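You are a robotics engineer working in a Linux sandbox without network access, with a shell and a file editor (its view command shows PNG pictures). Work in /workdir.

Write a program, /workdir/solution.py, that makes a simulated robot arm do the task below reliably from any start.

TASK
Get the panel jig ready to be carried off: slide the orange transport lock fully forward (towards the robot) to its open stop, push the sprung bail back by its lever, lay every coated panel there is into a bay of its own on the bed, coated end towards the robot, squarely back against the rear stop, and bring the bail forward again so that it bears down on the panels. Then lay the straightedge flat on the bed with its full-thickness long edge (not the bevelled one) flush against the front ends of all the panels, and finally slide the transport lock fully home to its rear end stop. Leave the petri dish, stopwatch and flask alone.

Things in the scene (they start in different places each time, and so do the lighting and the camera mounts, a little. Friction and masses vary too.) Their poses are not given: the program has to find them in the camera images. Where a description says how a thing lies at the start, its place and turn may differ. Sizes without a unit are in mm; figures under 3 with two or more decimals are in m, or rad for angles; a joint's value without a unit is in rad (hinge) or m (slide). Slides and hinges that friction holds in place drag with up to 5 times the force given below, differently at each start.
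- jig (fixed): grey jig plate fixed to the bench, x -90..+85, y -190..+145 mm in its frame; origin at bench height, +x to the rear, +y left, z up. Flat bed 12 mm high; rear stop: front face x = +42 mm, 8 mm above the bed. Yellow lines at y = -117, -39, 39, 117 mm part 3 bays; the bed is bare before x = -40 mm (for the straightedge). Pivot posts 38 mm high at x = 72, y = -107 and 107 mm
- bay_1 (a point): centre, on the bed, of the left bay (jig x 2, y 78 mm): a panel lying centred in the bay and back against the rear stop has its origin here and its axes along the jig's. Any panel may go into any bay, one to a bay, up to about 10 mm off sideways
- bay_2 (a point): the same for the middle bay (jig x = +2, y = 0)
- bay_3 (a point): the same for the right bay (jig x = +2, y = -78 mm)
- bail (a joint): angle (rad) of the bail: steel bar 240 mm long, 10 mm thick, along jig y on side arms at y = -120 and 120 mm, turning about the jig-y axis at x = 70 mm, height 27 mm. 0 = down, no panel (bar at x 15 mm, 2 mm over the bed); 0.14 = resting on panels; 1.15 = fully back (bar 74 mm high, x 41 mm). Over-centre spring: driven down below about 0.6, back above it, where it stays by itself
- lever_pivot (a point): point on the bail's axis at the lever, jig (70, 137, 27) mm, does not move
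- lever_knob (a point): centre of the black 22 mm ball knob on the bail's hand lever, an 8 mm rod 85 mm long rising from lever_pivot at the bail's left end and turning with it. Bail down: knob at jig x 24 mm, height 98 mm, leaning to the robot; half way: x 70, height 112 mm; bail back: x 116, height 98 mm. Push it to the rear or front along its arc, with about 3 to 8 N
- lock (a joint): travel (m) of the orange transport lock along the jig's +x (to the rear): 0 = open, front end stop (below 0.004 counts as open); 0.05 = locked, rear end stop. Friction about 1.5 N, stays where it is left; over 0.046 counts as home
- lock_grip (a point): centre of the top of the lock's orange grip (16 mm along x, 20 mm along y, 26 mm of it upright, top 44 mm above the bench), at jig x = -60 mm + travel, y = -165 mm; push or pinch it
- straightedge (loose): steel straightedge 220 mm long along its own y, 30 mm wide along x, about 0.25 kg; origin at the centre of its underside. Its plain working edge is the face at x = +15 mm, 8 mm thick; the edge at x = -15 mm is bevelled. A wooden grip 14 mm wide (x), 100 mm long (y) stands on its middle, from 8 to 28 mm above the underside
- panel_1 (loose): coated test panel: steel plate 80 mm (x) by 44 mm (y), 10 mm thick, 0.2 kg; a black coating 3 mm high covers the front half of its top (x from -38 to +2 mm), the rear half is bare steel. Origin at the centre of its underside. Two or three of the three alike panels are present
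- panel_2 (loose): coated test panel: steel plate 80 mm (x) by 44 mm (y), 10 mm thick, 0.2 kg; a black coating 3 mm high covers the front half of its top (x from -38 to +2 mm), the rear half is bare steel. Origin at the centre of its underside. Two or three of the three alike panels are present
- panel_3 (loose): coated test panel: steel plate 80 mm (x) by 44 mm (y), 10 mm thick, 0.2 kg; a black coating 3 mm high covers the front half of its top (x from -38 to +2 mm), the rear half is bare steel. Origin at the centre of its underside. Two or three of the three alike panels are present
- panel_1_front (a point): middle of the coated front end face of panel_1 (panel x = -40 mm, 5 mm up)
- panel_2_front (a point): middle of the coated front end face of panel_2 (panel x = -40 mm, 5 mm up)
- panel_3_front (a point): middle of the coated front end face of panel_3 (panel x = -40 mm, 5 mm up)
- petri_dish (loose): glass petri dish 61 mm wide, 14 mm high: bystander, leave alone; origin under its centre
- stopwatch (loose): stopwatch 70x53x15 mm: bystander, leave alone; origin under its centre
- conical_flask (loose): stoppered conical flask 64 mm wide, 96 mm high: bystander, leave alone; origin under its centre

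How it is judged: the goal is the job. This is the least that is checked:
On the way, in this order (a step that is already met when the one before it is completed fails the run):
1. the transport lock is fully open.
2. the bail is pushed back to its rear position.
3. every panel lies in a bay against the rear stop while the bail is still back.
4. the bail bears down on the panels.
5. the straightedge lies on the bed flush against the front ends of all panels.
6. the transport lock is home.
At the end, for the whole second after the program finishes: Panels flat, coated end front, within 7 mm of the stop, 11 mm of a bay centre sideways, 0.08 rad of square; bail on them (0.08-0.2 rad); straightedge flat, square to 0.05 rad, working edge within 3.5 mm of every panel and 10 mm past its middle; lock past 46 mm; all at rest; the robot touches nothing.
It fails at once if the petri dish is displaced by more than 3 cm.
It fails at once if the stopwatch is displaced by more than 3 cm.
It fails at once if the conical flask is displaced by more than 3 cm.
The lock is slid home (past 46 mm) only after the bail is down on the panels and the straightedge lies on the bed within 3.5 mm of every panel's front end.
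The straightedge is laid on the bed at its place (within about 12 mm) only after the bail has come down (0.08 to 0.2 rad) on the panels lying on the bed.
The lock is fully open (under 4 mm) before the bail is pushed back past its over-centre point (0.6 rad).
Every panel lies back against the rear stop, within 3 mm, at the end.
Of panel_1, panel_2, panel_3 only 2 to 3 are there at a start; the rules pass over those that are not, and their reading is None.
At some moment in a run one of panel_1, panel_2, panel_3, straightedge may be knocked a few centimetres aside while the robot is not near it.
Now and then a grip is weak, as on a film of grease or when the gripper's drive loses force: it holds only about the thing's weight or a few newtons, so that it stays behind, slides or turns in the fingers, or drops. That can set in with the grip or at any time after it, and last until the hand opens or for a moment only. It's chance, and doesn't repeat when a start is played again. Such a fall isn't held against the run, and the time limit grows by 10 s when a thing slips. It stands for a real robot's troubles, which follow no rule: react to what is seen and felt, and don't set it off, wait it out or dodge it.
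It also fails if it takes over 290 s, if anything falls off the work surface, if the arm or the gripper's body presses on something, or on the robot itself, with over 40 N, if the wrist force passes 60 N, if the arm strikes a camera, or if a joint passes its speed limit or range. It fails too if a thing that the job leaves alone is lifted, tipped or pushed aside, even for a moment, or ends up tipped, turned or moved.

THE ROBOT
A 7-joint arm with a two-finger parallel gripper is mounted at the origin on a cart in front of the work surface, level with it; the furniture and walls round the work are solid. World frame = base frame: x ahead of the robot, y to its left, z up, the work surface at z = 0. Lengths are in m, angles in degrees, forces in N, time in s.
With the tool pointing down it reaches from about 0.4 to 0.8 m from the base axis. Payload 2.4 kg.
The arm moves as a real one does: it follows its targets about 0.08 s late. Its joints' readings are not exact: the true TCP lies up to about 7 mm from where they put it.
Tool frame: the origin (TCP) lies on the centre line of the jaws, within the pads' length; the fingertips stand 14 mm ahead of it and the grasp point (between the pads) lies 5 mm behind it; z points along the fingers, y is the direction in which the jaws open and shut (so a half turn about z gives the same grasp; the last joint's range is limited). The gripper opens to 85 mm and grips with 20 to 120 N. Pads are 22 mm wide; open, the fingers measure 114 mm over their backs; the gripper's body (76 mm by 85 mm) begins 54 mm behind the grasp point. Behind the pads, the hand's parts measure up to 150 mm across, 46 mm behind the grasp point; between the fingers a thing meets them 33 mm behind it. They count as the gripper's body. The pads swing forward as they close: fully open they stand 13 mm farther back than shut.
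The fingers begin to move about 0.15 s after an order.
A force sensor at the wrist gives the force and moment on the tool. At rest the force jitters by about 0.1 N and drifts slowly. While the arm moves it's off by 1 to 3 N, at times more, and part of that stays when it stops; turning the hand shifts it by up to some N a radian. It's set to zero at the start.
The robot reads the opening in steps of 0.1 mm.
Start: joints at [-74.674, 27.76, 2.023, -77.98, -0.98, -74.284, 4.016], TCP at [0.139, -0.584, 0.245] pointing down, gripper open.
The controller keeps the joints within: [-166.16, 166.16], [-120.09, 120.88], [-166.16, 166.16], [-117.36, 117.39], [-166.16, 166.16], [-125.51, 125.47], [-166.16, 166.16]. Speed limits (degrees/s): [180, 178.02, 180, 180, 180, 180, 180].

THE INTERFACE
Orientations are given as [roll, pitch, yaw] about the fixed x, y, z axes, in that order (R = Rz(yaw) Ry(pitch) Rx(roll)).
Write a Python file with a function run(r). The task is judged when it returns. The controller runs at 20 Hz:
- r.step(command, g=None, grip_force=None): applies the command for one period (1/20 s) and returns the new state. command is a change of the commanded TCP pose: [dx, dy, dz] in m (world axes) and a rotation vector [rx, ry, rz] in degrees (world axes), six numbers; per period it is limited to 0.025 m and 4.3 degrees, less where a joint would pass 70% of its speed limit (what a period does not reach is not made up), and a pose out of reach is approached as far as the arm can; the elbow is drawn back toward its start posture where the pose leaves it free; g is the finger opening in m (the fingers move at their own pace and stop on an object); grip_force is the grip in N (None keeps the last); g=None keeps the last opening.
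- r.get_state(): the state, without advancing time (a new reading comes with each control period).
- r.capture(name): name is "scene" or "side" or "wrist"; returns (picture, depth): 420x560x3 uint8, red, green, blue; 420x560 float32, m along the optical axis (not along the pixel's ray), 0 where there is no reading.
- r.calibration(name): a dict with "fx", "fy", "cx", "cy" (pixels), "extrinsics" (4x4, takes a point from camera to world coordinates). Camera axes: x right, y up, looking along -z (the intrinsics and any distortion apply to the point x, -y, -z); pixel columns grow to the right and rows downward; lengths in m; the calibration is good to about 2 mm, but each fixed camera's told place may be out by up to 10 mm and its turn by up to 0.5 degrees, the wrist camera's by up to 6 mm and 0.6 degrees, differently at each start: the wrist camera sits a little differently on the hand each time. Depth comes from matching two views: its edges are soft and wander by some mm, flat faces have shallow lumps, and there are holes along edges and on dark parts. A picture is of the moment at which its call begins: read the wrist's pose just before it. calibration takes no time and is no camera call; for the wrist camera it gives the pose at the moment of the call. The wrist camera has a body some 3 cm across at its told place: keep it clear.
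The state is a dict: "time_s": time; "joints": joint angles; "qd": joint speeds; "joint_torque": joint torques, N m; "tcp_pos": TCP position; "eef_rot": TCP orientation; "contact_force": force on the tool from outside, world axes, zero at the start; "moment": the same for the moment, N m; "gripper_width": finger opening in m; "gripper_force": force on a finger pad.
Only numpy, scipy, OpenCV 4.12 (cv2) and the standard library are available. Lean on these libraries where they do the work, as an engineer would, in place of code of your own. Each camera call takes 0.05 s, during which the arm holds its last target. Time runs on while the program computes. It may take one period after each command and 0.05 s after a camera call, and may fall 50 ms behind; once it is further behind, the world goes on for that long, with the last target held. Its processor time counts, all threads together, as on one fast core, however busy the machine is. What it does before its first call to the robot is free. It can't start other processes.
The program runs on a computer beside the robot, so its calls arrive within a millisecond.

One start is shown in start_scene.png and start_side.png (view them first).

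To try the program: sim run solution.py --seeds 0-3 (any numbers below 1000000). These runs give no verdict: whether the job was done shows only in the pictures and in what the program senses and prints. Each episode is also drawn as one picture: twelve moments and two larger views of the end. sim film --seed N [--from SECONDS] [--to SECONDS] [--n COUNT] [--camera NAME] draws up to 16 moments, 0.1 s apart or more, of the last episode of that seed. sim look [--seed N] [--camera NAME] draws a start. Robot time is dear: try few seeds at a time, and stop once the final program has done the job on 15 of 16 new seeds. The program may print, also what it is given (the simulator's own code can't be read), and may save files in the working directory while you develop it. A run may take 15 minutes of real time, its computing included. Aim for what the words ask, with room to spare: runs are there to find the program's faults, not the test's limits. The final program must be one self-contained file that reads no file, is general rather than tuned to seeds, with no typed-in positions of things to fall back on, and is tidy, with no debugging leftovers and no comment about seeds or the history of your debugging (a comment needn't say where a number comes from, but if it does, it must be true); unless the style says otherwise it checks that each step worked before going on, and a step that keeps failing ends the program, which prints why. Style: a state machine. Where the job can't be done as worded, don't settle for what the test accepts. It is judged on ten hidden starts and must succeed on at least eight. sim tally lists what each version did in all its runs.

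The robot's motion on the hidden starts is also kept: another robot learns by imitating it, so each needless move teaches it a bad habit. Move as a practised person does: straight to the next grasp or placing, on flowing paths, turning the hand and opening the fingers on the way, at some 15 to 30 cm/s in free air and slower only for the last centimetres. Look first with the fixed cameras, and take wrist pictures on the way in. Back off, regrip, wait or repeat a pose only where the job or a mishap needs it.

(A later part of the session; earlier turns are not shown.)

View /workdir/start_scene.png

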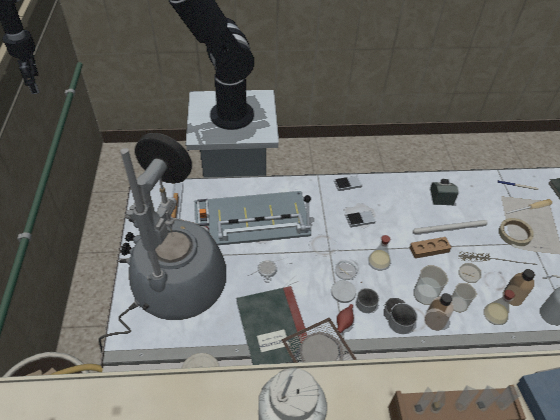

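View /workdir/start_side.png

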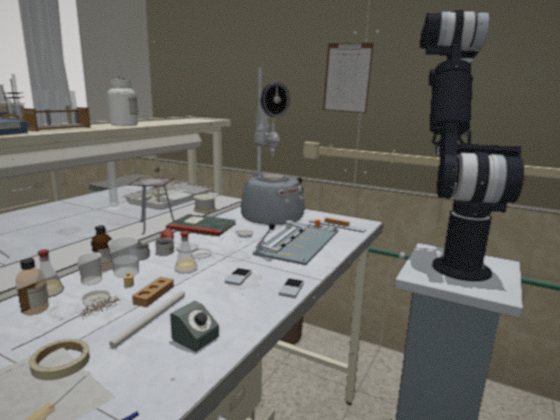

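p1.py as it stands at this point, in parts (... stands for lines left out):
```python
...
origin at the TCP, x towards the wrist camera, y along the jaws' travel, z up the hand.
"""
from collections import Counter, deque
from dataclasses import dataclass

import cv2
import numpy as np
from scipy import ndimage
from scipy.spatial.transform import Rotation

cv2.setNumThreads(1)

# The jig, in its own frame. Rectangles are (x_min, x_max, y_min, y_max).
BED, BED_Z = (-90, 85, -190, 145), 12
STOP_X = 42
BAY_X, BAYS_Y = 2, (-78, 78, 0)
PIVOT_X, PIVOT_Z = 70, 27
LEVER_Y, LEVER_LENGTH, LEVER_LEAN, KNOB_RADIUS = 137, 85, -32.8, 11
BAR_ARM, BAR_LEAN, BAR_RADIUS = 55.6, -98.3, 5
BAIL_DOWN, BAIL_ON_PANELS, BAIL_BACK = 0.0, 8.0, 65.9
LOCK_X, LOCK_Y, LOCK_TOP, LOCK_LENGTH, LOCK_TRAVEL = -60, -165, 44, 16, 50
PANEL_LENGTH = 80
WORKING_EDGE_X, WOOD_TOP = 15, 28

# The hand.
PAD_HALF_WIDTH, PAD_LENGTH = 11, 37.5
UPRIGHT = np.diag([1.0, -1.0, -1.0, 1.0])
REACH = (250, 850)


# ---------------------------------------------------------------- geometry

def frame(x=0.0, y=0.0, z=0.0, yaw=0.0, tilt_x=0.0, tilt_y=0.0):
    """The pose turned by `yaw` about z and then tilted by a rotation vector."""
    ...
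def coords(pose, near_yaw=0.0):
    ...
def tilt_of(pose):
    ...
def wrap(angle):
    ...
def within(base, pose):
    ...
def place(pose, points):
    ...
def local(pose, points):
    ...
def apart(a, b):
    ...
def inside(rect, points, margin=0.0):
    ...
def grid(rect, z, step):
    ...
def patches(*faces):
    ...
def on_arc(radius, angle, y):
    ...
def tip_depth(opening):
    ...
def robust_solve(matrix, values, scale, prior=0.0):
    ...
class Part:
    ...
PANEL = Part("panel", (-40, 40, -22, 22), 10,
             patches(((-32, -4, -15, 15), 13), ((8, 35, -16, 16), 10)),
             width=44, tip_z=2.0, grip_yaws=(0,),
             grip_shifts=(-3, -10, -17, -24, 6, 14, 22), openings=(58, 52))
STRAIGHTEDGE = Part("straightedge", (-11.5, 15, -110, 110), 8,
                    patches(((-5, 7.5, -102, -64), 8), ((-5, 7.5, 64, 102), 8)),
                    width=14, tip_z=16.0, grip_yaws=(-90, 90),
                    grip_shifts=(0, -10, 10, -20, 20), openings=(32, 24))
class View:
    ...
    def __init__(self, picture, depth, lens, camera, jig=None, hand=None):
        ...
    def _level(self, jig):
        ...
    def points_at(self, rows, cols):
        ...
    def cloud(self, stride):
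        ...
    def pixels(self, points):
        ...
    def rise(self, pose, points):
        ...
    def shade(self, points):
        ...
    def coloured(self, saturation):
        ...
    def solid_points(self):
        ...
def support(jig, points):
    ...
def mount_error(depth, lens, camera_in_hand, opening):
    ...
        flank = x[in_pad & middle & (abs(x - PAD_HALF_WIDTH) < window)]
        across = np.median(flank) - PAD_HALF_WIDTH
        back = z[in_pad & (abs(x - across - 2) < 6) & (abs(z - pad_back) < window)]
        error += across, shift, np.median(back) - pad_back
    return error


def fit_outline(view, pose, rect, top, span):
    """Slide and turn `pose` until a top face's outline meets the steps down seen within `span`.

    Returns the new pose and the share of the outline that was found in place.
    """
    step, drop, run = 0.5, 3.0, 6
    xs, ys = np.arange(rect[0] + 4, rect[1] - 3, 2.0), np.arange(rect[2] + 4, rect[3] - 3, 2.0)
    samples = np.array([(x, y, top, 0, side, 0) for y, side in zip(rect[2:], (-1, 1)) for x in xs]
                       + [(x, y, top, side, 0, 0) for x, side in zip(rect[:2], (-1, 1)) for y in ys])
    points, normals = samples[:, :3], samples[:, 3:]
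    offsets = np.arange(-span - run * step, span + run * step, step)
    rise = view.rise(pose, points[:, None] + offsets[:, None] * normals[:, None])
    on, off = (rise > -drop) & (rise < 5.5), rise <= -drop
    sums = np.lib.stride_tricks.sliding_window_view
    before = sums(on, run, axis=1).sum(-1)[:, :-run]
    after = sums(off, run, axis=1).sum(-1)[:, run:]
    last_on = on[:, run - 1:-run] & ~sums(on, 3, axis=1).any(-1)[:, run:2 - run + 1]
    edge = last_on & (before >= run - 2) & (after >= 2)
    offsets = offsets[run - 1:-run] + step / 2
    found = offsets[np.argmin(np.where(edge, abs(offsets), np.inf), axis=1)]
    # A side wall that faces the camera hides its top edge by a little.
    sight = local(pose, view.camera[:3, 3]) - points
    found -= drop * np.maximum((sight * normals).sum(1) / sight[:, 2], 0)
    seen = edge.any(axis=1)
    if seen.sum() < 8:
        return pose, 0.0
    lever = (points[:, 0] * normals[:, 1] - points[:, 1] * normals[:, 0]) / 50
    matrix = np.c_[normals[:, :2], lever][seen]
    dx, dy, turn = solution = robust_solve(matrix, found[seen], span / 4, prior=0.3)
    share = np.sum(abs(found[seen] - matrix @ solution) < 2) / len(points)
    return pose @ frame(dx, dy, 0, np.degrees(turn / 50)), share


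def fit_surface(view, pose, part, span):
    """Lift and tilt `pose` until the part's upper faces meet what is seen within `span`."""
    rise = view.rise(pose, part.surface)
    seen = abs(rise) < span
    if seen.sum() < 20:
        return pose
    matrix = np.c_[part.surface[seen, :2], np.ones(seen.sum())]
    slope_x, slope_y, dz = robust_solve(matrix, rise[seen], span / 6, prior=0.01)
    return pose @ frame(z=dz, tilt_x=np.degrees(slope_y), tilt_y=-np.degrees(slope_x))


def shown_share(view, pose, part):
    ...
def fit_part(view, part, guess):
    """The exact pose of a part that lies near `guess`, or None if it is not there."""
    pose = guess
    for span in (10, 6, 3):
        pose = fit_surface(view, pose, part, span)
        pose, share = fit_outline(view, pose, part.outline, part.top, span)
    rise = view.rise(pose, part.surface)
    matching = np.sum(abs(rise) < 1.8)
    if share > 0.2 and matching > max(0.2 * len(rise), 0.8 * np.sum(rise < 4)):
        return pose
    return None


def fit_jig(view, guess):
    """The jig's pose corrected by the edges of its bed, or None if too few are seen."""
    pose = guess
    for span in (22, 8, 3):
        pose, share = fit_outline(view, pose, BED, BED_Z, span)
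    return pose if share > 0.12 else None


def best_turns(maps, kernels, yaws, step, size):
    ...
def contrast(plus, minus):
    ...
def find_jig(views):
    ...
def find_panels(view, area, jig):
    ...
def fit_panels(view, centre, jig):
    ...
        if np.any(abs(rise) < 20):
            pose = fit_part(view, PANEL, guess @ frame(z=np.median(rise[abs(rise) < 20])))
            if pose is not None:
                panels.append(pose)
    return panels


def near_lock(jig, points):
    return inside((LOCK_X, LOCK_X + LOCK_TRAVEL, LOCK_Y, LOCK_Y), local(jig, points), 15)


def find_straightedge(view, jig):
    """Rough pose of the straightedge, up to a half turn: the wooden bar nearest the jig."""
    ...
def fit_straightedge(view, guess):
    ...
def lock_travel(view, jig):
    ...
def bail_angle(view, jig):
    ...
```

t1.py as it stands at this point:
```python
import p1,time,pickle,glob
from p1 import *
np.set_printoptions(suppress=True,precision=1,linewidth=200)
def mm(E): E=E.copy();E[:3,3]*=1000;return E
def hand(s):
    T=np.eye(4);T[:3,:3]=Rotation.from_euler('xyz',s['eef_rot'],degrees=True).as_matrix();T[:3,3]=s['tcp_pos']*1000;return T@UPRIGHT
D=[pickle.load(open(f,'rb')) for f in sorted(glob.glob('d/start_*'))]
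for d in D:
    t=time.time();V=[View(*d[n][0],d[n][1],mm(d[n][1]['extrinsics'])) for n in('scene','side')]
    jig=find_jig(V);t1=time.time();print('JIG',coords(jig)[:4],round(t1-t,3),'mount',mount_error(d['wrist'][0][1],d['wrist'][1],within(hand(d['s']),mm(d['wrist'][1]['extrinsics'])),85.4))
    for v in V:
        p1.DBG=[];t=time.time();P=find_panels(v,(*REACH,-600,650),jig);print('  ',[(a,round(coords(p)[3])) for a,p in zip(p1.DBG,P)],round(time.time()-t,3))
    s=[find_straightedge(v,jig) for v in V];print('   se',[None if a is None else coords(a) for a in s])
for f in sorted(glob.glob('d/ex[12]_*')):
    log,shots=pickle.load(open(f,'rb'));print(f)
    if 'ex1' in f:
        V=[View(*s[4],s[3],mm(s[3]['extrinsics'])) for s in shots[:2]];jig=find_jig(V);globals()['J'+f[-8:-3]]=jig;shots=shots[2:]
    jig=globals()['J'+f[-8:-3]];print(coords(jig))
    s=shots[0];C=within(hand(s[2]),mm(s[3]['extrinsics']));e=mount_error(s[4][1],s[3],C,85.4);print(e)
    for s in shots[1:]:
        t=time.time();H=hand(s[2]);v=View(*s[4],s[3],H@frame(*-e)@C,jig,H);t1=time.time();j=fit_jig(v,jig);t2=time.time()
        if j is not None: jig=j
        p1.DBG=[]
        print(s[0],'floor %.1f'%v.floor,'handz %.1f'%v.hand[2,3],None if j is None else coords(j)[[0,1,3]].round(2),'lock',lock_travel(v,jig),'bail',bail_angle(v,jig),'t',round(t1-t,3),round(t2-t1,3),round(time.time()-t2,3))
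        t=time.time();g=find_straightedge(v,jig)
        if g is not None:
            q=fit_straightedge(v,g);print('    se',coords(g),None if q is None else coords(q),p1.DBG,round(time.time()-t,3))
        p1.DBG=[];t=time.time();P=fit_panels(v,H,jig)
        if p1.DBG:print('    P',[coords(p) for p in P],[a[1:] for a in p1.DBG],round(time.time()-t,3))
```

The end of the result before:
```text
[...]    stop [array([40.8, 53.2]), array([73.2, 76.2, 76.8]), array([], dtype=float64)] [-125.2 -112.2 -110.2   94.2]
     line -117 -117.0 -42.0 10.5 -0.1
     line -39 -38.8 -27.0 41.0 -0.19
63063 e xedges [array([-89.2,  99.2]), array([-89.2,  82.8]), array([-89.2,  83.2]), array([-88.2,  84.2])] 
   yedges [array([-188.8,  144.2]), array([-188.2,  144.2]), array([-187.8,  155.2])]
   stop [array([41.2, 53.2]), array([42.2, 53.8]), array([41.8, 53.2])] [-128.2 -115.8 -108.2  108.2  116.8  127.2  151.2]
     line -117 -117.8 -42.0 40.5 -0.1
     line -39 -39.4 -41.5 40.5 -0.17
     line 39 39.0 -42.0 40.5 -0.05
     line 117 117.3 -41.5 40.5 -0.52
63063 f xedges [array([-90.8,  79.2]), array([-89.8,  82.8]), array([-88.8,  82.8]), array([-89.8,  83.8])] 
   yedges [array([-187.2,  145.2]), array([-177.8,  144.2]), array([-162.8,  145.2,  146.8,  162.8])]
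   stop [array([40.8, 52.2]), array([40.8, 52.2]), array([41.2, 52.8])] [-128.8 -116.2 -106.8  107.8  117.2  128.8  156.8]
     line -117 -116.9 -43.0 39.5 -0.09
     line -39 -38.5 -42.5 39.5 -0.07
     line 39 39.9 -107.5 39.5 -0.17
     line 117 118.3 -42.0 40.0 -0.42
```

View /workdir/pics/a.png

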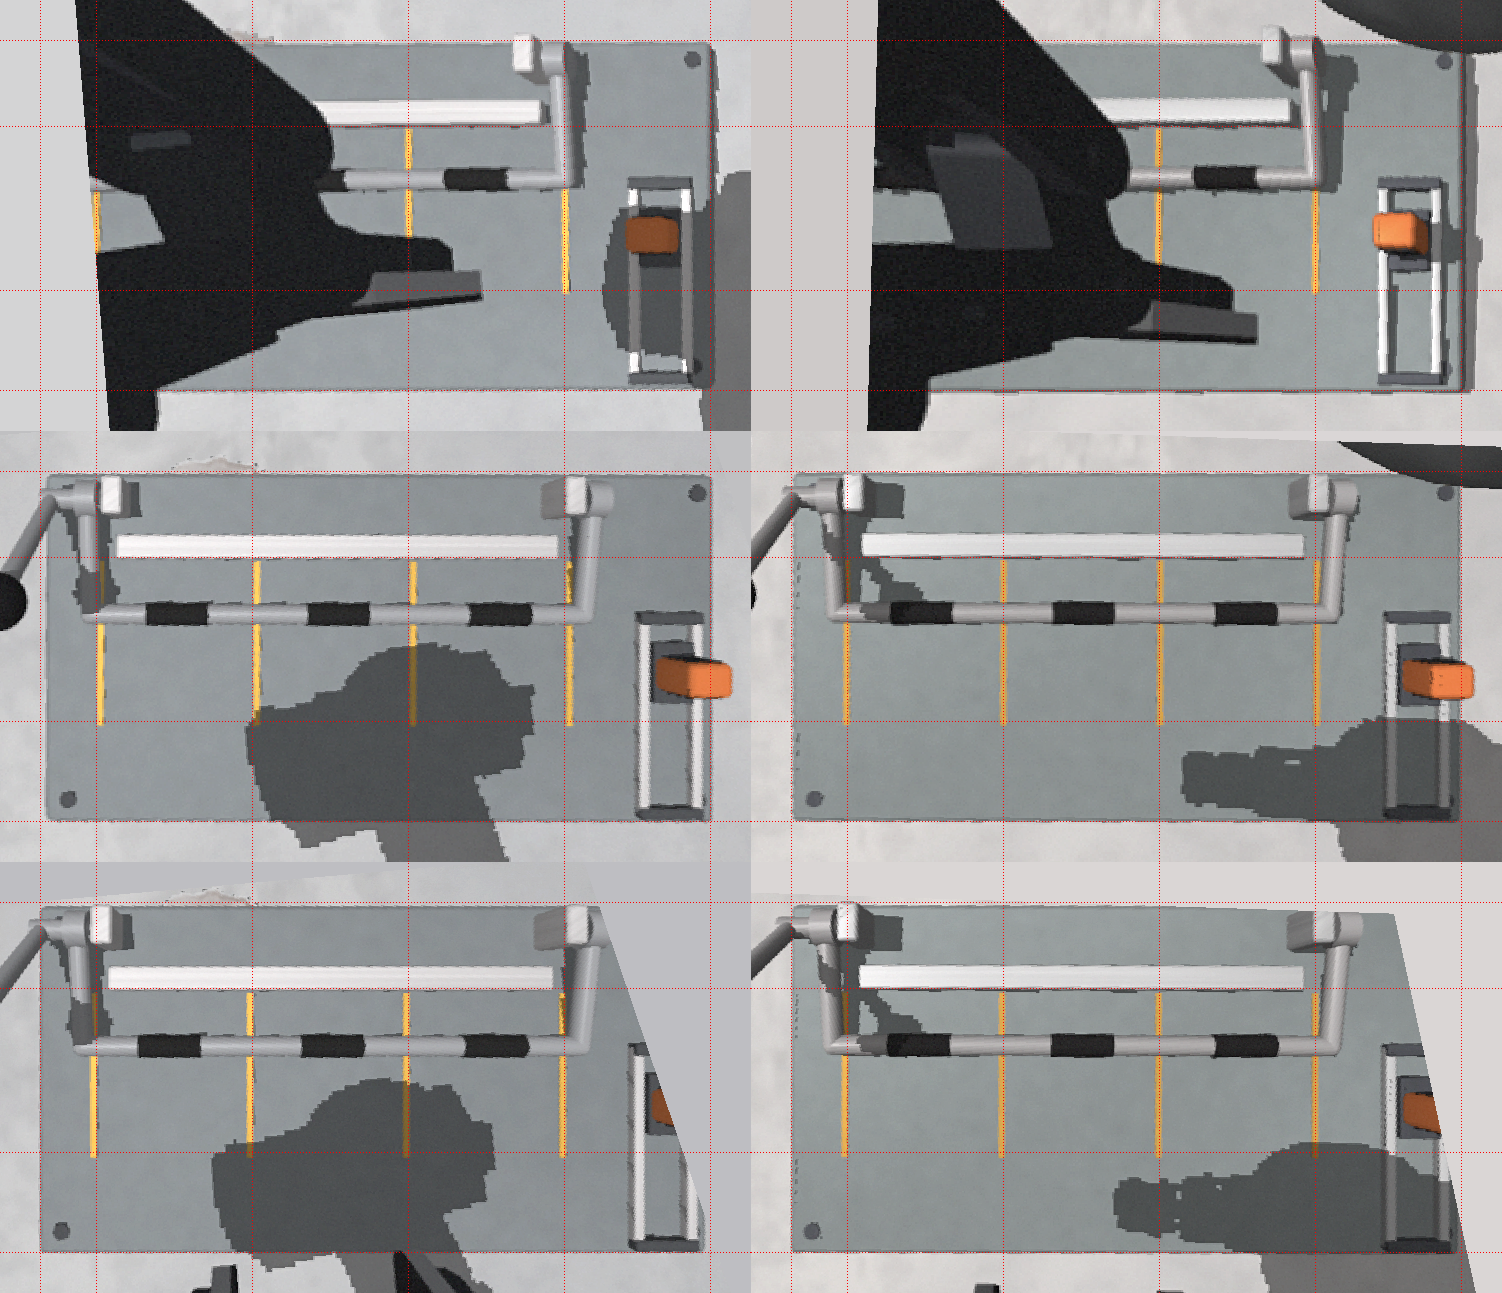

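```bash
cd /workdir; python3 - <<'E'
s=open('p1.py').read()
a=s.index('def fit_outline');b=s.index('def fit_surface')
s=s[:a]+'''def outline_offsets(view, pose, rect, top, span):
    """Look within `span` of a top face's outline for the step down from it.

    Returns rows (x, y, normal x, normal y, offset of the step) and the outline's row count.
    """
    step, drop, run = max(0.5, span / 20), 3.0, 6
    pitch = max(2.0, (rect[3] - rect[2]) / 60)
    xs, ys = np.arange(rect[0] + 4, rect[1] - 3, pitch), np.arange(rect[2] + 4, rect[3] - 3, pitch)
    samples = np.array([(x, y, top, 0, side, 0) for y, side in zip(rect[2:], (-1, 1)) for x in xs]
                       + [(x, y, top, side, 0, 0) for x, side in zip(rect[:2], (-1, 1)) for y in ys])
    points, normals = samples[:, :3], samples[:, 3:]
    offsets = np.arange(-span - run * step, span + run * step, step)
    rise = view.rise(pose, points[:, None] + offsets[:, None] * normals[:, None])
    on, off = (rise > -drop) & (rise < 5.5), rise <= -drop
    on_behind = sliding_window_view(on, run, axis=1)[:, :-run]
    on_ahead, off_ahead = (sliding_window_view(mask, run, axis=1)[:, run:] for mask in (on, off))
    edge = (on_behind[..., -1] & (on_behind.sum(-1) >= run - 2)
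            & ~on_ahead[..., :3].any(-1) & (off_ahead.sum(-1) >= 2))
    offsets = offsets[run - 1:-run] + step / 2
    found = offsets[np.argmin(np.where(edge, abs(offsets), np.inf), axis=1)]
    # Where a side wall faces the camera, the step is seen that far down the wall.
    sight = local(pose, view.camera[:3, 3]) - points
    found -= drop * np.maximum((sight * normals).sum(1) / sight[:, 2], 0)
    return np.c_[points[:, :2], normals[:, :2], found][edge.any(axis=1)], len(points)


def line_offsets(view, jig, span):
    """Rows like those of `outline_offsets` for the yellow lines on the bed."""
    offsets = np.arange(-span - 2, span + 2.1, 0.5)
    points = np.array([(x, y, BED_Z) for x in range(-36, 37, 4) for y in LINES_Y], float)
    rows, cols, shown = view.pixels(place(jig, points[:, None] + offsets[:, None] * [0, 1, 0]))
    yellow = shown & (cv2.inRange(cv2.cvtColor(view.picture[rows, cols], cv2.COLOR_RGB2HSV),
                                  (15, 90, 30), (35, 255, 255)) > 0)
    width = yellow.sum(axis=1)
    found = yellow @ offsets / np.maximum(width, 1)
    return np.c_[points[:, :2], np.tile((0, 1), (len(points), 1)), found][width >= 3]


def align(pose, rows, span):
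    """Slide and turn `pose` to take up measured offsets; also count those that then agree."""
    x, y, normal_x, normal_y, offset = rows.T
    matrix = np.c_[normal_x, normal_y, (x * normal_y - y * normal_x) / 50]
    dx, dy, turn = solution = robust_solve(matrix, offset, span / 4, prior=0.5)
    return pose @ frame(dx, dy, 0, np.degrees(turn / 50)), np.sum(abs(offset - matrix @ solution) < 2)


'''+s[b:]
s=s.replace('''        pose, share = fit_outline(view, pose, part.outline, part.top, span)
''','''        rows, total = outline_offsets(view, pose, part.outline, part.top, span)
        pose, agreeing = align(pose, rows, span)
''').replace("if share > 0.2 and matching","if agreeing > 0.2 * total and matching")
a=s.index('def fit_jig');b=s.index('def near_lock')
s=s[:a]+'''def fit_jig(view, guess, spans):
    """The jig's pose corrected by its edges, stop and lines, or None if too little is seen."""
    pose = guess
    for span in spans:
        rows = [outline_offsets(view, pose, BED_TOP, BED_Z, span)[0], line_offsets(view, pose, span)]
        if span < 10:
            rows.append(outline_offsets(view, pose, STOP, STOP_Z, span)[0])
        pose, agreeing = align(pose, np.vstack(rows), span)
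    return pose if agreeing > 40 else None


def templates(plus, minus, yaws, step, size):
    """For each yaw, a kernel giving the mean over one region less the mean over another."""
    cells = grid((-size, size, -size, size), 0, step)
    masks = [(plus(turned), minus(turned)) for turned in (local(frame(yaw=yaw), cells) for yaw in yaws)]
    return [(a / a.sum() - b / b.sum()).astype(np.float32) for a, b in masks]


def correlate(image, kernels):
    return np.array([cv2.filter2D(image.astype(np.float32), -1, kernel) for kernel in kernels])


JIG_CELL, JIG_YAWS = 6, np.arange(-30, 31, 3)
JIG_SHAPES = templates(lambda p: inside(BED, p), lambda p: inside(BED, p, 24) & ~inside(BED, p),
                       JIG_YAWS, JIG_CELL, 240)
PANEL_CELL, PANEL_YAWS = 4, np.arange(0, 180, 12)
PANEL_SHAPES = templates(lambda p: inside(PANEL.outline, p, -2),
                         lambda p: inside(PANEL.outline, p, 14) & ~inside(PANEL.outline, p, 5),
                         PANEL_YAWS, PANEL_CELL, 64)
PANEL_HALVES = templates(lambda p: inside((6, 38, -18, 18), p), lambda p: inside((-36, 0, -18, 18), p),
                         PANEL_YAWS, PANEL_CELL, 44)


def find_jig(views):
    """Rough pose of the jig from the fixed cameras: the plate-sized step on the bench."""
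    cells = grid(WORKSPACE, BED_Z, JIG_CELL)
    heights = np.array([view.rise(np.eye(4), cells) + BED_Z for view in views])
    raised = np.where(abs(heights) < 32, np.clip(heights / 6 - 1, -1, 1), 0).mean(axis=0)
    score = correlate(raised, JIG_SHAPES)
    k, i, j = np.unravel_index(np.argmax(score), score.shape)
    return frame(*cells[i, j, :2], 0, JIG_YAWS[k]) if score[k, i, j] > 0.6 else None


def find_panels(view, area, jig):
    """(score, rough pose) of what looks like a panel: a raised oblong with one dark half."""
    cells = grid(area, 0, PANEL_CELL)
    cells[..., 2] = support(jig, cells) + PANEL.top
    height = view.rise(np.eye(4), cells) + PANEL.top
    nearest = ndimage.distance_transform_edt(np.isnan(height), return_distances=False, return_indices=True)
    height = height[tuple(nearest)]
    shape = correlate(np.where(height < 26, np.clip((height - 2) / 6, 0, 1), 0), PANEL_SHAPES)
    halves = correlate(view.shade(cells), PANEL_HALVES)
    score = np.where((shape > 0.35) & (abs(halves) > 0.15), shape + 0.4 * np.minimum(abs(halves), 1.2), 0)
    panels = []
    while score.max() > 0.6:
        k, i, j = best = np.unravel_index(np.argmax(score), score.shape)
        pose = frame(*cells[i, j] - [0, 0, PANEL.top], PANEL_YAWS[k] + (0 if halves[best] > 0 else 180))
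        panels.append((score[best], pose))
        score[:, inside(PANEL.outline, local(pose, cells), 18)] = 0
    return panels


def panels_on_bench(views, jig):
    """Rough poses of the panels beside the jig that the fixed cameras together vouch for."""
    sightings = sorted((sighting for view in views for sighting in find_panels(view, WORKSPACE, jig)),
                       key=lambda sighting: -sighting[0])
    panels = []
    while sightings:
        score, pose = sightings.pop(0)
        again = [other for other, at in sightings
                 if apart(at, pose) < 40 and abs(coords(within(pose, at))[3]) < 45]
        sightings = [sighting for sighting in sightings if apart(sighting[1], pose) >= 40]
        if DBG is not None: DBG.append((coords(pose)[[0,1,3]].round().tolist(),round(float(score),2),np.round(again,2).tolist()))
        score += max(again, default=0)
        if (score > 1.15 and np.hypot(*pose[:2, 3]) < REACH[1]
                and not inside(BED, local(jig, pose[:3, 3]), 10)):
            panels.append((score, pose))
    return [pose for _, pose in sorted(panels, key=lambda panel: -panel[0])]
DBG=None

def fit_panel(view, guess):
    """Exact pose of a panel from a rough one that may be at the wrong height."""
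    rise = view.rise(guess, PANEL.surface)
    rise = rise[abs(rise) < 20]
    return fit_part(view, PANEL, guess @ frame(z=np.median(rise))) if len(rise) else None


'''+s[b:]
s=s.replace('''BED, BED_Z = (-90, 85, -190, 145), 12
STOP_X = 42
''','''BED, BED_Z = (-90, 85, -190, 145), 12
BED_TOP = (-88.6, 83.6, -188.6, 143.6)     # inside the rounded rim
STOP, STOP_Z = (42, 54, -108, 108), 20
LINES_Y = (-117, -39, 39, 117)
''').replace("REACH = (250, 850)","REACH = (250, 800)\nWORKSPACE = (*REACH, -650, 650)").replace("from scipy import ndimage","from numpy.lib.stride_tricks import sliding_window_view\nfrom scipy import ndimage")
open('p1.py','w').write(s)
t=open('t1.py').read()
t=t.replace('''    for v in V:
        p1.DBG=[];t=time.time();P=find_panels(v,(*REACH,-600,650),jig);print('  ',[(a,round(coords(p)[3])) for a,p in zip(p1.DBG,P)],round(time.time()-t,3))
''','''    p1.DBG=[];t=time.time();P=panels_on_bench(V,jig);print('  ',len(P),p1.DBG,round(time.time()-t,3))
''').replace("fit_jig(v,jig)","fit_jig(v,jig,(22,8,3))").replace("P=fit_panels(v,H,jig)","x,y=H[:2,3];G=find_panels(v,(x-130,x+130,y-130,y+130),jig);t1=time.time();P=[fit_panel(v,g) for _,g in G]").replace("if p1.DBG:print('    P',[coords(p) for p in P],[a[1:] for a in p1.DBG],","if G:print('    P',[None if p is None else coords(p) for p in P],[round(float(a[0]),2) for a in G],round(t1-t,3),")
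open('t1.py','w').write(t)
E
OMP_NUM_THREADS=1 python3 t1.py | grep -v "    se"
```

```text
JIG [478.  40.   0.  -6.] 0.189 mount [-2.3 -1.5  2.7]
   3 [([470.0, 270.0, -108.0], 1.22, [1.0]), ([602.0, 346.0, -84.0], 1.14, [1.1200000047683716]), ([486.0, 370.0, -24.0], 1.13, [1.090000033378601]), ([650.0, 530.0, 36.0], 0.77, []), ([374.0, 646.0, -168.0], 0.73, []), ([634.0, 602.0, -12.0], 0.73, []), ([526.0, 142.0, 24.0], 0.73, []), ([746.0, -42.0, 0.0], 0.72, []), ([790.0, 366.0, 120.0], 0.72, []), ([430.0, -142.0, -180.0], 0.7, []), ([474.0, -150.0, -24.0], 0.69, []), ([582.0, -122.0, 156.0], 0.68, []), ([678.0, 106.0, -180.0], 0.67, []), ([662.0, 434.0, -24.0], 0.66, []), ([610.0, -78.0, 96.0], 0.64, []), ([678.0, -30.0, 132.0], 0.64, []), ([482.0, -262.0, 120.0], 0.63, []), ([778.0, 434.0, -180.0], 0.62, []), ([766.0, 142.0, -84.0], 0.6, [])] 0.845
   se [None, None]
JIG [502.  58.   0.   0.] 0.13 mount [-4.  -0.1  0.2]
   4 [([482.0, 334.0, -168.0], 1.36, [1.2699999809265137]), ([418.0, 482.0, 24.0], 1.28, [1.1299999952316284]), ([530.0, 434.0, 36.0], 1.24, [1.2200000286102295]), ([790.0, 378.0, 168.0], 0.88, []), ([642.0, 546.0, -48.0], 0.79, []), ([614.0, -74.0, -180.0], 0.78, []), ([674.0, 406.0, 72.0], 0.78, [0.6000000238418579]), ([746.0, -30.0, 0.0], 0.75, []), ([642.0, 606.0, -12.0], 0.75, []), ([482.0, -130.0, -120.0], 0.71, []), ([394.0, -210.0, -36.0], 0.68, []), ([538.0, -50.0, -60.0], 0.66, []), ([702.0, 142.0, 96.0], 0.65, []), ([578.0, 170.0, 0.0], 0.63, []), ([786.0, 154.0, 36.0], 0.62, []), ([786.0, 46.0, 168.0], 0.62, []), ([526.0, -134.0, -24.0], 0.62, []), ([434.0, -266.0, 120.0], 0.62, []), ([790.0, -250.0, -36.0], 0.6, []), ([534.0, 130.0, 0.0], 0.6, [])] 0.625
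   se [None, array([ 462.9, -255.5,   -8.5,  -92.8,   -0.1,   -2.3])]
JIG [436.  -2.   0.   3.] 0.126 mount [1.1 0.1 2.7]
   2 [([430.0, 538.0, 96.0], 1.29, [1.159999966621399]), ([390.0, 314.0, -36.0], 1.01, [0.9700000286102295]), ([518.0, -278.0, 12.0], 0.91, []), ([466.0, 642.0, 12.0], 0.85, []), ([786.0, 370.0, 132.0], 0.8, []), ([638.0, 598.0, -24.0], 0.78, []), ([642.0, 526.0, -48.0], 0.76, []), ([730.0, -34.0, 24.0], 0.76, []), ([426.0, -294.0, 156.0], 0.75, []), ([394.0, 638.0, -132.0], 0.72, []), ([766.0, 310.0, -96.0], 0.71, []), ([550.0, -94.0, 132.0], 0.71, []), ([478.0, 98.0, -180.0], 0.71, []), ([690.0, 86.0, -60.0], 0.71, []), ([494.0, -134.0, -168.0], 0.67, []), ([366.0, 126.0, 168.0], 0.66, []), ([790.0, 34.0, 168.0], 0.66, []), ([454.0, -210.0, 0.0], 0.65, []), ([770.0, 138.0, -96.0], 0.65, []), ([678.0, 450.0, 0.0], 0.63, []), ([642.0, -58.0, 120.0], 0.62, []), ([702.0, 638.0, -48.0], 0.61, [])] 0.623
   se [None, None]
JIG [460. -20.   0.   3.] 0.138 mount [-1.5  4.7  2.4]
   2 [([510.0, 330.0, -84.0], 1.29, [1.2899999618530273]), ([538.0, 210.0, 36.0], 1.16, [0.8100000023841858]), ([682.0, 54.0, -60.0], 0.86, []), ([634.0, 594.0, -24.0], 0.81, []), ([642.0, 518.0, -36.0], 0.75, []), ([746.0, 538.0, -24.0], 0.74, []), ([386.0, 638.0, -132.0], 0.73, []), ([742.0, -42.0, 0.0], 0.71, []), ([546.0, -154.0, -36.0], 0.71, []), ([490.0, 82.0, -156.0], 0.7, [0.6800000071525574]), ([798.0, 334.0, -96.0], 0.7, []), ([594.0, -94.0, 144.0], 0.69, []), ([498.0, -130.0, -96.0], 0.69, []), ([782.0, 34.0, 168.0], 0.67, []), ([770.0, 130.0, -168.0], 0.64, []), ([450.0, -318.0, -156.0], 0.61, []), ([506.0, -298.0, 36.0], 0.6, [])] 0.64
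   se [None, array([ 444.2, -247.8,   -5.1,  -42.6,    2.8,   -2.6])]
JIG [472.   4.   0.  -6.] 0.179 mount [ 1.9  0.6 -4. ]
   3 [([478.0, 266.0, 48.0], 1.2, [1.090000033378601]), ([466.0, 462.0, 72.0], 1.18, [1.1699999570846558]), ([538.0, 410.0, -108.0], 1.02, [0.9599999785423279]), ([654.0, 526.0, 12.0], 0.8, []), ([790.0, 342.0, -132.0], 0.77, []), ([634.0, 594.0, -12.0], 0.76, []), ([794.0, 406.0, -108.0], 0.75, []), ([690.0, 70.0, 84.0], 0.74, []), ([798.0, 30.0, -96.0], 0.74, []), ([598.0, -158.0, -108.0], 0.72, []), ([650.0, -54.0, 132.0], 0.7, []), ([502.0, -14.0, -72.0], 0.69, []), ([734.0, -38.0, 0.0], 0.66, []), ([446.0, -198.0, -180.0], 0.66, []), ([770.0, 302.0, -120.0], 0.64, []), ([642.0, 426.0, -24.0], 0.63, []), ([574.0, 106.0, 0.0], 0.63, []), ([542.0, 634.0, 132.0], 0.62, []), ([758.0, 130.0, 96.0], 0.62, []), ([374.0, -250.0, 24.0], 0.6, []), ([394.0, 642.0, -120.0], 0.6, [])] 0.783
   se [None, None]
JIG [502.  64.   0.   3.] 0.158 mount [ 4.5 -0.8 -2. ]
   4 [([522.0, 294.0, 84.0], 1.3, [1.2999999523162842]), ([558.0, 430.0, 96.0], 1.3, [1.2799999713897705]), ([390.0, 370.0, -24.0], 1.28, [1.2000000476837158]), ([462.0, 610.0, -36.0], 0.98, []), ([710.0, -22.0, 36.0], 0.87, []), ([610.0, -74.0, 168.0], 0.87, []), ([630.0, 602.0, -12.0], 0.82, []), ([766.0, 330.0, -120.0], 0.82, []), ([742.0, 118.0, -156.0], 0.8, [0.7900000214576721]), ([642.0, 530.0, -12.0], 0.79, []), ([546.0, 170.0, -180.0], 0.75, []), ([786.0, 370.0, 144.0], 0.73, []), ([790.0, 18.0, -180.0], 0.73, []), ([450.0, -258.0, 84.0], 0.7, []), ([390.0, 642.0, -120.0], 0.69, []), ([502.0, -282.0, -120.0], 0.69, []), ([798.0, 442.0, 84.0], 0.68, []), ([474.0, -130.0, -156.0], 0.66, []), ([666.0, 462.0, 0.0], 0.66, []), ([758.0, -38.0, -12.0], 0.65, [])] 0.771
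   se [None, array([ 481.9, -257. ,   -8.7,  -94.1,   -0.1,   -1.3])]
JIG [472.  64.   0.   3.] 0.143 mount [ 0.7 -1.3  5. ]
   3 [([434.0, 338.0, 132.0], 1.3, [1.190000057220459]), ([570.0, 350.0, 24.0], 1.23, [1.1799999475479126]), ([506.0, 454.0, -84.0], 1.23, [1.2100000381469727]), ([642.0, 530.0, -12.0], 0.79, []), ([634.0, 598.0, -48.0], 0.74, []), ([774.0, -46.0, 0.0], 0.74, []), ([598.0, -110.0, -132.0], 0.73, []), ([390.0, 642.0, -132.0], 0.73, []), ([702.0, 46.0, 168.0], 0.71, []), ([426.0, -210.0, -72.0], 0.71, []), ([658.0, -38.0, 120.0], 0.67, []), ([510.0, 174.0, -168.0], 0.66, []), ([506.0, 50.0, -48.0], 0.66, []), ([482.0, -218.0, -72.0], 0.66, []), ([462.0, 650.0, 60.0], 0.64, []), ([766.0, 138.0, -72.0], 0.64, []), ([714.0, -34.0, 12.0], 0.62, [])] 0.7
   se [None, array([ 444.5, -165.3,   -8.2,  -75.1,    0.4,   -1.6])]
JIG [472.  94.   0.   0.] 0.135 mount [0.4 2.2 1.9]
   3 [([438.0, 414.0, -12.0], 1.24, [1.1399999856948853]), ([458.0, 514.0, 60.0], 1.18, [0.9399999976158142]), ([642.0, 526.0, -48.0], 0.82, []), ([634.0, 606.0, -12.0], 0.81, []), ([798.0, 350.0, -96.0], 0.8, []), ([518.0, -286.0, 48.0], 0.77, []), ([766.0, -38.0, 0.0], 0.75, []), ([698.0, 410.0, 0.0], 0.74, []), ([446.0, -274.0, 84.0], 0.73, []), ([702.0, 646.0, -168.0], 0.7, []), ([758.0, 314.0, -96.0], 0.7, []), ([402.0, 634.0, -96.0], 0.68, [0.6399999856948853]), ([742.0, 54.0, 156.0], 0.68, []), ([590.0, -114.0, 156.0], 0.68, []), ([442.0, -94.0, -132.0], 0.67, []), ([774.0, 146.0, -84.0], 0.66, []), ([546.0, 210.0, -48.0], 0.64, []), ([598.0, -162.0, -108.0], 0.63, []), ([622.0, 42.0, 108.0], 0.62, []), ([558.0, -34.0, -24.0], 0.61, [])] 0.829
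   se [None, None]
JIG [466.  10.   0.   0.] 0.194 mount [-0.8  2.8  2.4]
   3 [([474.0, 362.0, 144.0], 1.14, [1.0399999618530273]), ([458.0, 238.0, 72.0], 1.11, [0.949999988079071]), ([530.0, 446.0, -12.0], 1.1, [1.090000033378601]), ([630.0, 582.0, -24.0], 0.78, []), ([742.0, -54.0, 0.0], 0.73, []), ([638.0, 518.0, -48.0], 0.71, []), ([474.0, 650.0, 72.0], 0.69, []), ([798.0, 30.0, -96.0], 0.66, []), ([562.0, -146.0, -180.0], 0.66, []), ([686.0, 638.0, -72.0], 0.66, []), ([622.0, -78.0, 120.0], 0.64, []), ([430.0, -286.0, 168.0], 0.62, []), ([794.0, 330.0, -144.0], 0.62, []), ([798.0, 138.0, 24.0], 0.61, []), ([390.0, 646.0, -120.0], 0.61, []), ([754.0, 90.0, -156.0], 0.61, []), ([634.0, 438.0, -24.0], 0.6, [])] 0.878
   se [None, array([ 439.2, -210.8,   -2.6,   -8.7,    8.1,   -1.2])]
JIG [502. 142.   0.  -3.] 0.193 mount [-3.3  4.2 -2.8]
   2 [([542.0, 438.0, -72.0], 1.09, [0.9800000190734863]), ([574.0, 354.0, 24.0], 0.96, [0.6899999976158142]), ([650.0, 534.0, 0.0], 0.74, []), ([638.0, 610.0, -12.0], 0.73, []), ([506.0, -234.0, -60.0], 0.72, []), ([466.0, -58.0, -180.0], 0.7, []), ([418.0, 650.0, -180.0], 0.7, []), ([750.0, 74.0, -156.0], 0.67, []), ([542.0, 34.0, -24.0], 0.66, []), ([566.0, 254.0, -180.0], 0.65, []), ([446.0, -226.0, -84.0], 0.64, []), ([598.0, -138.0, -108.0], 0.63, []), ([534.0, 114.0, -24.0], 0.62, [])] 0.848
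   se [None, array([ 464.1, -209.1,  -10. ,  -98.8,   -0.2,   -1.1])]
JIG [484. -20.   0.  -3.] 0.188 mount [ 0.8 -1.7  2.8]
   2 [([510.0, 342.0, 60.0], 1.32, [1.149999976158142]), ([442.0, 486.0, -108.0], 1.3, [1.1100000143051147]), ([798.0, 358.0, -96.0], 0.85, []), ([626.0, 534.0, 168.0], 0.82, []), ([718.0, 66.0, -60.0], 0.77, []), ([638.0, 606.0, -12.0], 0.76, []), ([642.0, -42.0, 132.0], 0.75, []), ([442.0, 634.0, -84.0], 0.72, []), ([690.0, 418.0, 0.0], 0.7, []), ([750.0, -34.0, 0.0], 0.7, []), ([422.0, -294.0, 96.0], 0.67, []), ([794.0, 34.0, -168.0], 0.67, []), ([762.0, 334.0, -108.0], 0.65, []), ([482.0, -286.0, 108.0], 0.65, []), ([390.0, -246.0, 48.0], 0.64, []), ([454.0, -226.0, -180.0], 0.64, []), ([598.0, -154.0, -120.0], 0.63, []), ([526.0, -302.0, -180.0], 0.63, []), ([530.0, -246.0, -72.0], 0.61, []), ([770.0, 154.0, 72.0], 0.6, [])] 0.855
   se [None, array([ 443.7, -250.4,   -7.2,  -69.2,    0.2,   -0.6])]
JIG [466. -14.   0.  -3.] 0.181 mount [-4.2 -0.8 -0.7]
   2 [([514.0, 370.0, -24.0], 1.35, [0.9900000095367432]), ([402.0, 218.0, 24.0], 1.21, [0.9800000190734863]), ([758.0, 294.0, -96.0], 0.79, []), ([502.0, 78.0, 0.0], 0.78, []), ([654.0, 442.0, 24.0], 0.77, []), ([450.0, 626.0, 0.0], 0.75, []), ([798.0, 366.0, 84.0], 0.74, []), ([650.0, 534.0, -12.0], 0.74, [0.6899999976158142]), ([646.0, 602.0, -12.0], 0.72, []), ([550.0, 90.0, -48.0], 0.69, []), ([362.0, 38.0, -120.0], 0.67, []), ([474.0, -150.0, -96.0], 0.66, []), ([430.0, -218.0, -180.0], 0.65, []), ([730.0, 82.0, 132.0], 0.65, []), ([342.0, -178.0, -24.0], 0.65, []), ([766.0, -34.0, 0.0], 0.64, []), ([670.0, 650.0, 0.0], 0.63, []), ([630.0, -66.0, 156.0], 0.62, []), ([574.0, -298.0, 72.0], 0.61, [])] 0.902
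   se [None, None]
d/ex1_09969.pk
[460. -20.   0.   3.  -0.   0.]
[-1.4  4.6  1.8]
a floor 0.4 handz 220.6 [460.9 -29.    6.6] lock 47.90494278916898 bail None t 0.002 0.012 0.008
    P [None] [0.61] 0.078 0.084
b floor 0.6 handz 200.3 [460.7 -28.2   6.8] lock 47.851001029416764 bail 0.0 t 0.002 0.011 0.007
c floor -0.0 handz 121.1 [460.7 -28.5   6.7] lock 48.71612352851888 bail 0.0 t 0.003 0.012 0.009
    P [None] [0.64] 0.076 0.083
d floor 0.2 handz 140.5 [460.8 -27.8   6.6] lock 48.33291775061309 bail 0.0 t 0.002 0.012 0.01
e floor 0.6 handz 200.9 [461.1 -27.7   6.8] lock None bail 0.0 t 0.005 0.016 0.009
f floor 0.2 handz 130.5 [460.9 -27.9   6.7] lock None bail 0.0 t 0.003 0.012 0.011
g floor -0.0 handz 201.2 None lock None bail None t 0.004 0.014 0.008
    P [array([507.7, 341.9,   0.2, -91.3,   0.1,   0. ]), None] [1.26, 0.62] 0.093 0.111
h floor -0.2 handz 130.8 None lock None bail None t 0.004 0.014 0.009
    P [array([506.7, 340.1,   0.2, -92.4,  -0.2,   0.1])] [1.24] 0.104 0.113
i floor 0.2 handz 201.5 None lock None bail None t 0.003 0.013 0.008
    P [array([507.1, 339.9,   0.2, -91.3,   0.2,  -0.2]), None] [1.33, 0.68] 0.095 0.112
d/ex1_47038.pk
[478.  40.   0.  -6.  -0.   0.]
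[-2.3 -1.5  2.6]
a floor -1.1 handz 222.1 [484.3  29.7  -5. ] lock 47.10137979612574 bail None t 0.004 0.015 0.009
    P [None] [0.78] 0.098 0.107
b floor -0.8 handz 201.7 [484.1  30.7  -4.7] lock 46.573215517530784 bail 0.0 t 0.003 0.014 0.01
c floor -1.1 handz 122.2 [483.9  29.9  -4.8] lock 46.76712341365762 bail 0.0 t 0.004 0.015 0.011
d floor -1.0 handz 141.6 [484.3  30.4  -4.8] lock 46.4282890255371 bail 0.0 t 0.004 0.015 0.011
e floor -0.8 handz 202.3 [483.7  30.9  -4.7] lock 46.401503265379134 bail 0.0 t 0.003 0.011 0.01
f floor -0.8 handz 131.5 [483.8  30.6  -4.9] lock None bail 0.0 t 0.004 0.013 0.011
g floor -1.4 handz 202.5 [484.4  31.   -4.8] lock None bail None t 0.004 0.011 0.005
    P [array([488.9, 367.3,   0.3, -29.9,   0. ,   0.1]), array([602.8, 346.1,   0.3, -85.5,  -0. ,  -0. ]), array([ 472.7,  269.4,    0.2, -105.9,   -0.1,    0.3])] [1.44, 1.36, 1.2] 0.109 0.137
h floor -1.3 handz 131.9 None lock None bail None t 0.004 0.013 0.009
    P [array([488.5, 366.9,   0.3, -29.7,   0.2,   0.1]), array([602.4, 345.3,   0.2, -84.9,  -0. ,   0. ])] [1.42, 1.33] 0.092 0.11
i floor -1.2 handz 202.8 [484.1  30.3  -4.3] lock None bail 0.0 t 0.004 0.014 0.008
    P [array([488.6, 366.1,   0.4, -29.7,  -0.2,   0.4]), array([602.5, 344.5,   0.1, -86.8,   0.1,  -0.3]), array([ 472. ,  267.8,    0.3, -106.7,   -0. ,   -0.1])] [1.47, 1.37, 1.2] 0.098 0.12
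d/ex1_63063.pk
[502.  58.   0.   0.  -0.   0.]
[-4.  -0.1  0.5]
a floor -2.3 handz 223.3 [501.4  48.7   1.4] lock None bail None t 0.003 0.011 0.008
    P [None, None] [0.72, 0.65] 0.099 0.115
b floor -1.9 handz 202.8 [500.   49.5   1.7] lock 43.707397716107764 bail 0.0 t 0.003 0.012 0.01
c floor -2.0 handz 123.1 [501.1  48.9   1.6] lock 45.32285460796532 bail 0.0 t 0.003 0.013 0.01
    P [None, None] [0.64, 0.61] 0.096 0.112
d floor -1.9 handz 142.5 [499.7  49.1   1.7] lock 45.34414959975595 bail 0.0 t 0.003 0.013 0.009
e floor -1.9 handz 203.4 [499.   49.5   1.7] lock 45.15452139796966 bail 0.5 t 0.004 0.013 0.011
f floor -1.7 handz 132.4 [498.8  49.4   1.7] lock None bail 0.0 t 0.005 0.015 0.013
g floor -2.4 handz 203.6 [498.1  49.5   2.1] lock None bail None t 0.004 0.013 0.006
    P [array([ 478.7,  332.6,    0.3, -171.2,    0.3,    0.1]), array([516.8, 429.7,   0.3,  30.6,  -0.1,   0.2]), array([404.1, 475.7,   0.3,  17. ,  -0.5,  -0. ])] [1.47, 1.47, 1.19] 0.073 0.091
h floor -2.2 handz 132.8 None lock None bail None t 0.003 0.011 0.008
    P [array([516.2, 429.6,   0.3,  31.5,  -0.1,  -0.1]), array([ 478.6,  332.3,    0.3, -171.5,    0.1,   -0. ]), array([404.4, 475.4,   0.4,  17.8,   0.2,   0.2])] [1.47, 1.45, 1.24] 0.088 0.107
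i floor -2.3 handz 203.9 [496.2  49.    1.6] lock None bail 0.0 t 0.003 0.009 0.006
    P [array([516.4, 430.1,   0.3,  32.8,  -0.1,  -0.4]), array([ 478.2,  332.6,    0.3, -171.6,   -0.2,   -0.2]), array([404.2, 475.2,   0.4,  17.2,  -0. ,   0.2])] [1.47, 1.47, 1.23] 0.075 0.091
d/ex2_09969.pk
[460. -20.   0.   3.  -0.   0.]
[-1.5  4.7  2.4]
a floor -0.3 handz 151.3 [460.6 -28.    6.8] lock 48.64937079316948 bail 0.0 t 0.004 0.015 0.011
b floor -0.7 handz 71.1 [460.2 -28.1   6.5] lock None bail 0.0 t 0.004 0.014 0.013
c floor -1.2 handz 37.1 [460.1 -27.6   6.5] lock None bail 0.0 t 0.004 0.015 0.014
d floor -1.2 handz 35.4 [460.2 -27.6   6.6] lock None bail 0.0 t 0.004 0.014 0.014
d/ex2_47038.pk
[478.  40.   0.  -6.  -0.   0.]
[-2.2 -1.4  2.5]
a floor -0.7 handz 151.7 [484.3  30.6  -4.9] lock 46.35995465401395 bail 0.0 t 0.003 0.015 0.01
    P [None] [0.62] 0.087 0.093
b floor -0.8 handz 71.1 [483.7  30.8  -4.9] lock None bail 0.0 t 0.003 0.011 0.011
c floor -1.2 handz 37.1 [483.6  31.4  -4.8] lock None bail 0.0 t 0.003 0.009 0.008
d floor -1.2 handz 23.8 [483.5  31.3  -4.7] lock None bail 0.0 t 0.003 0.009 0.008
```

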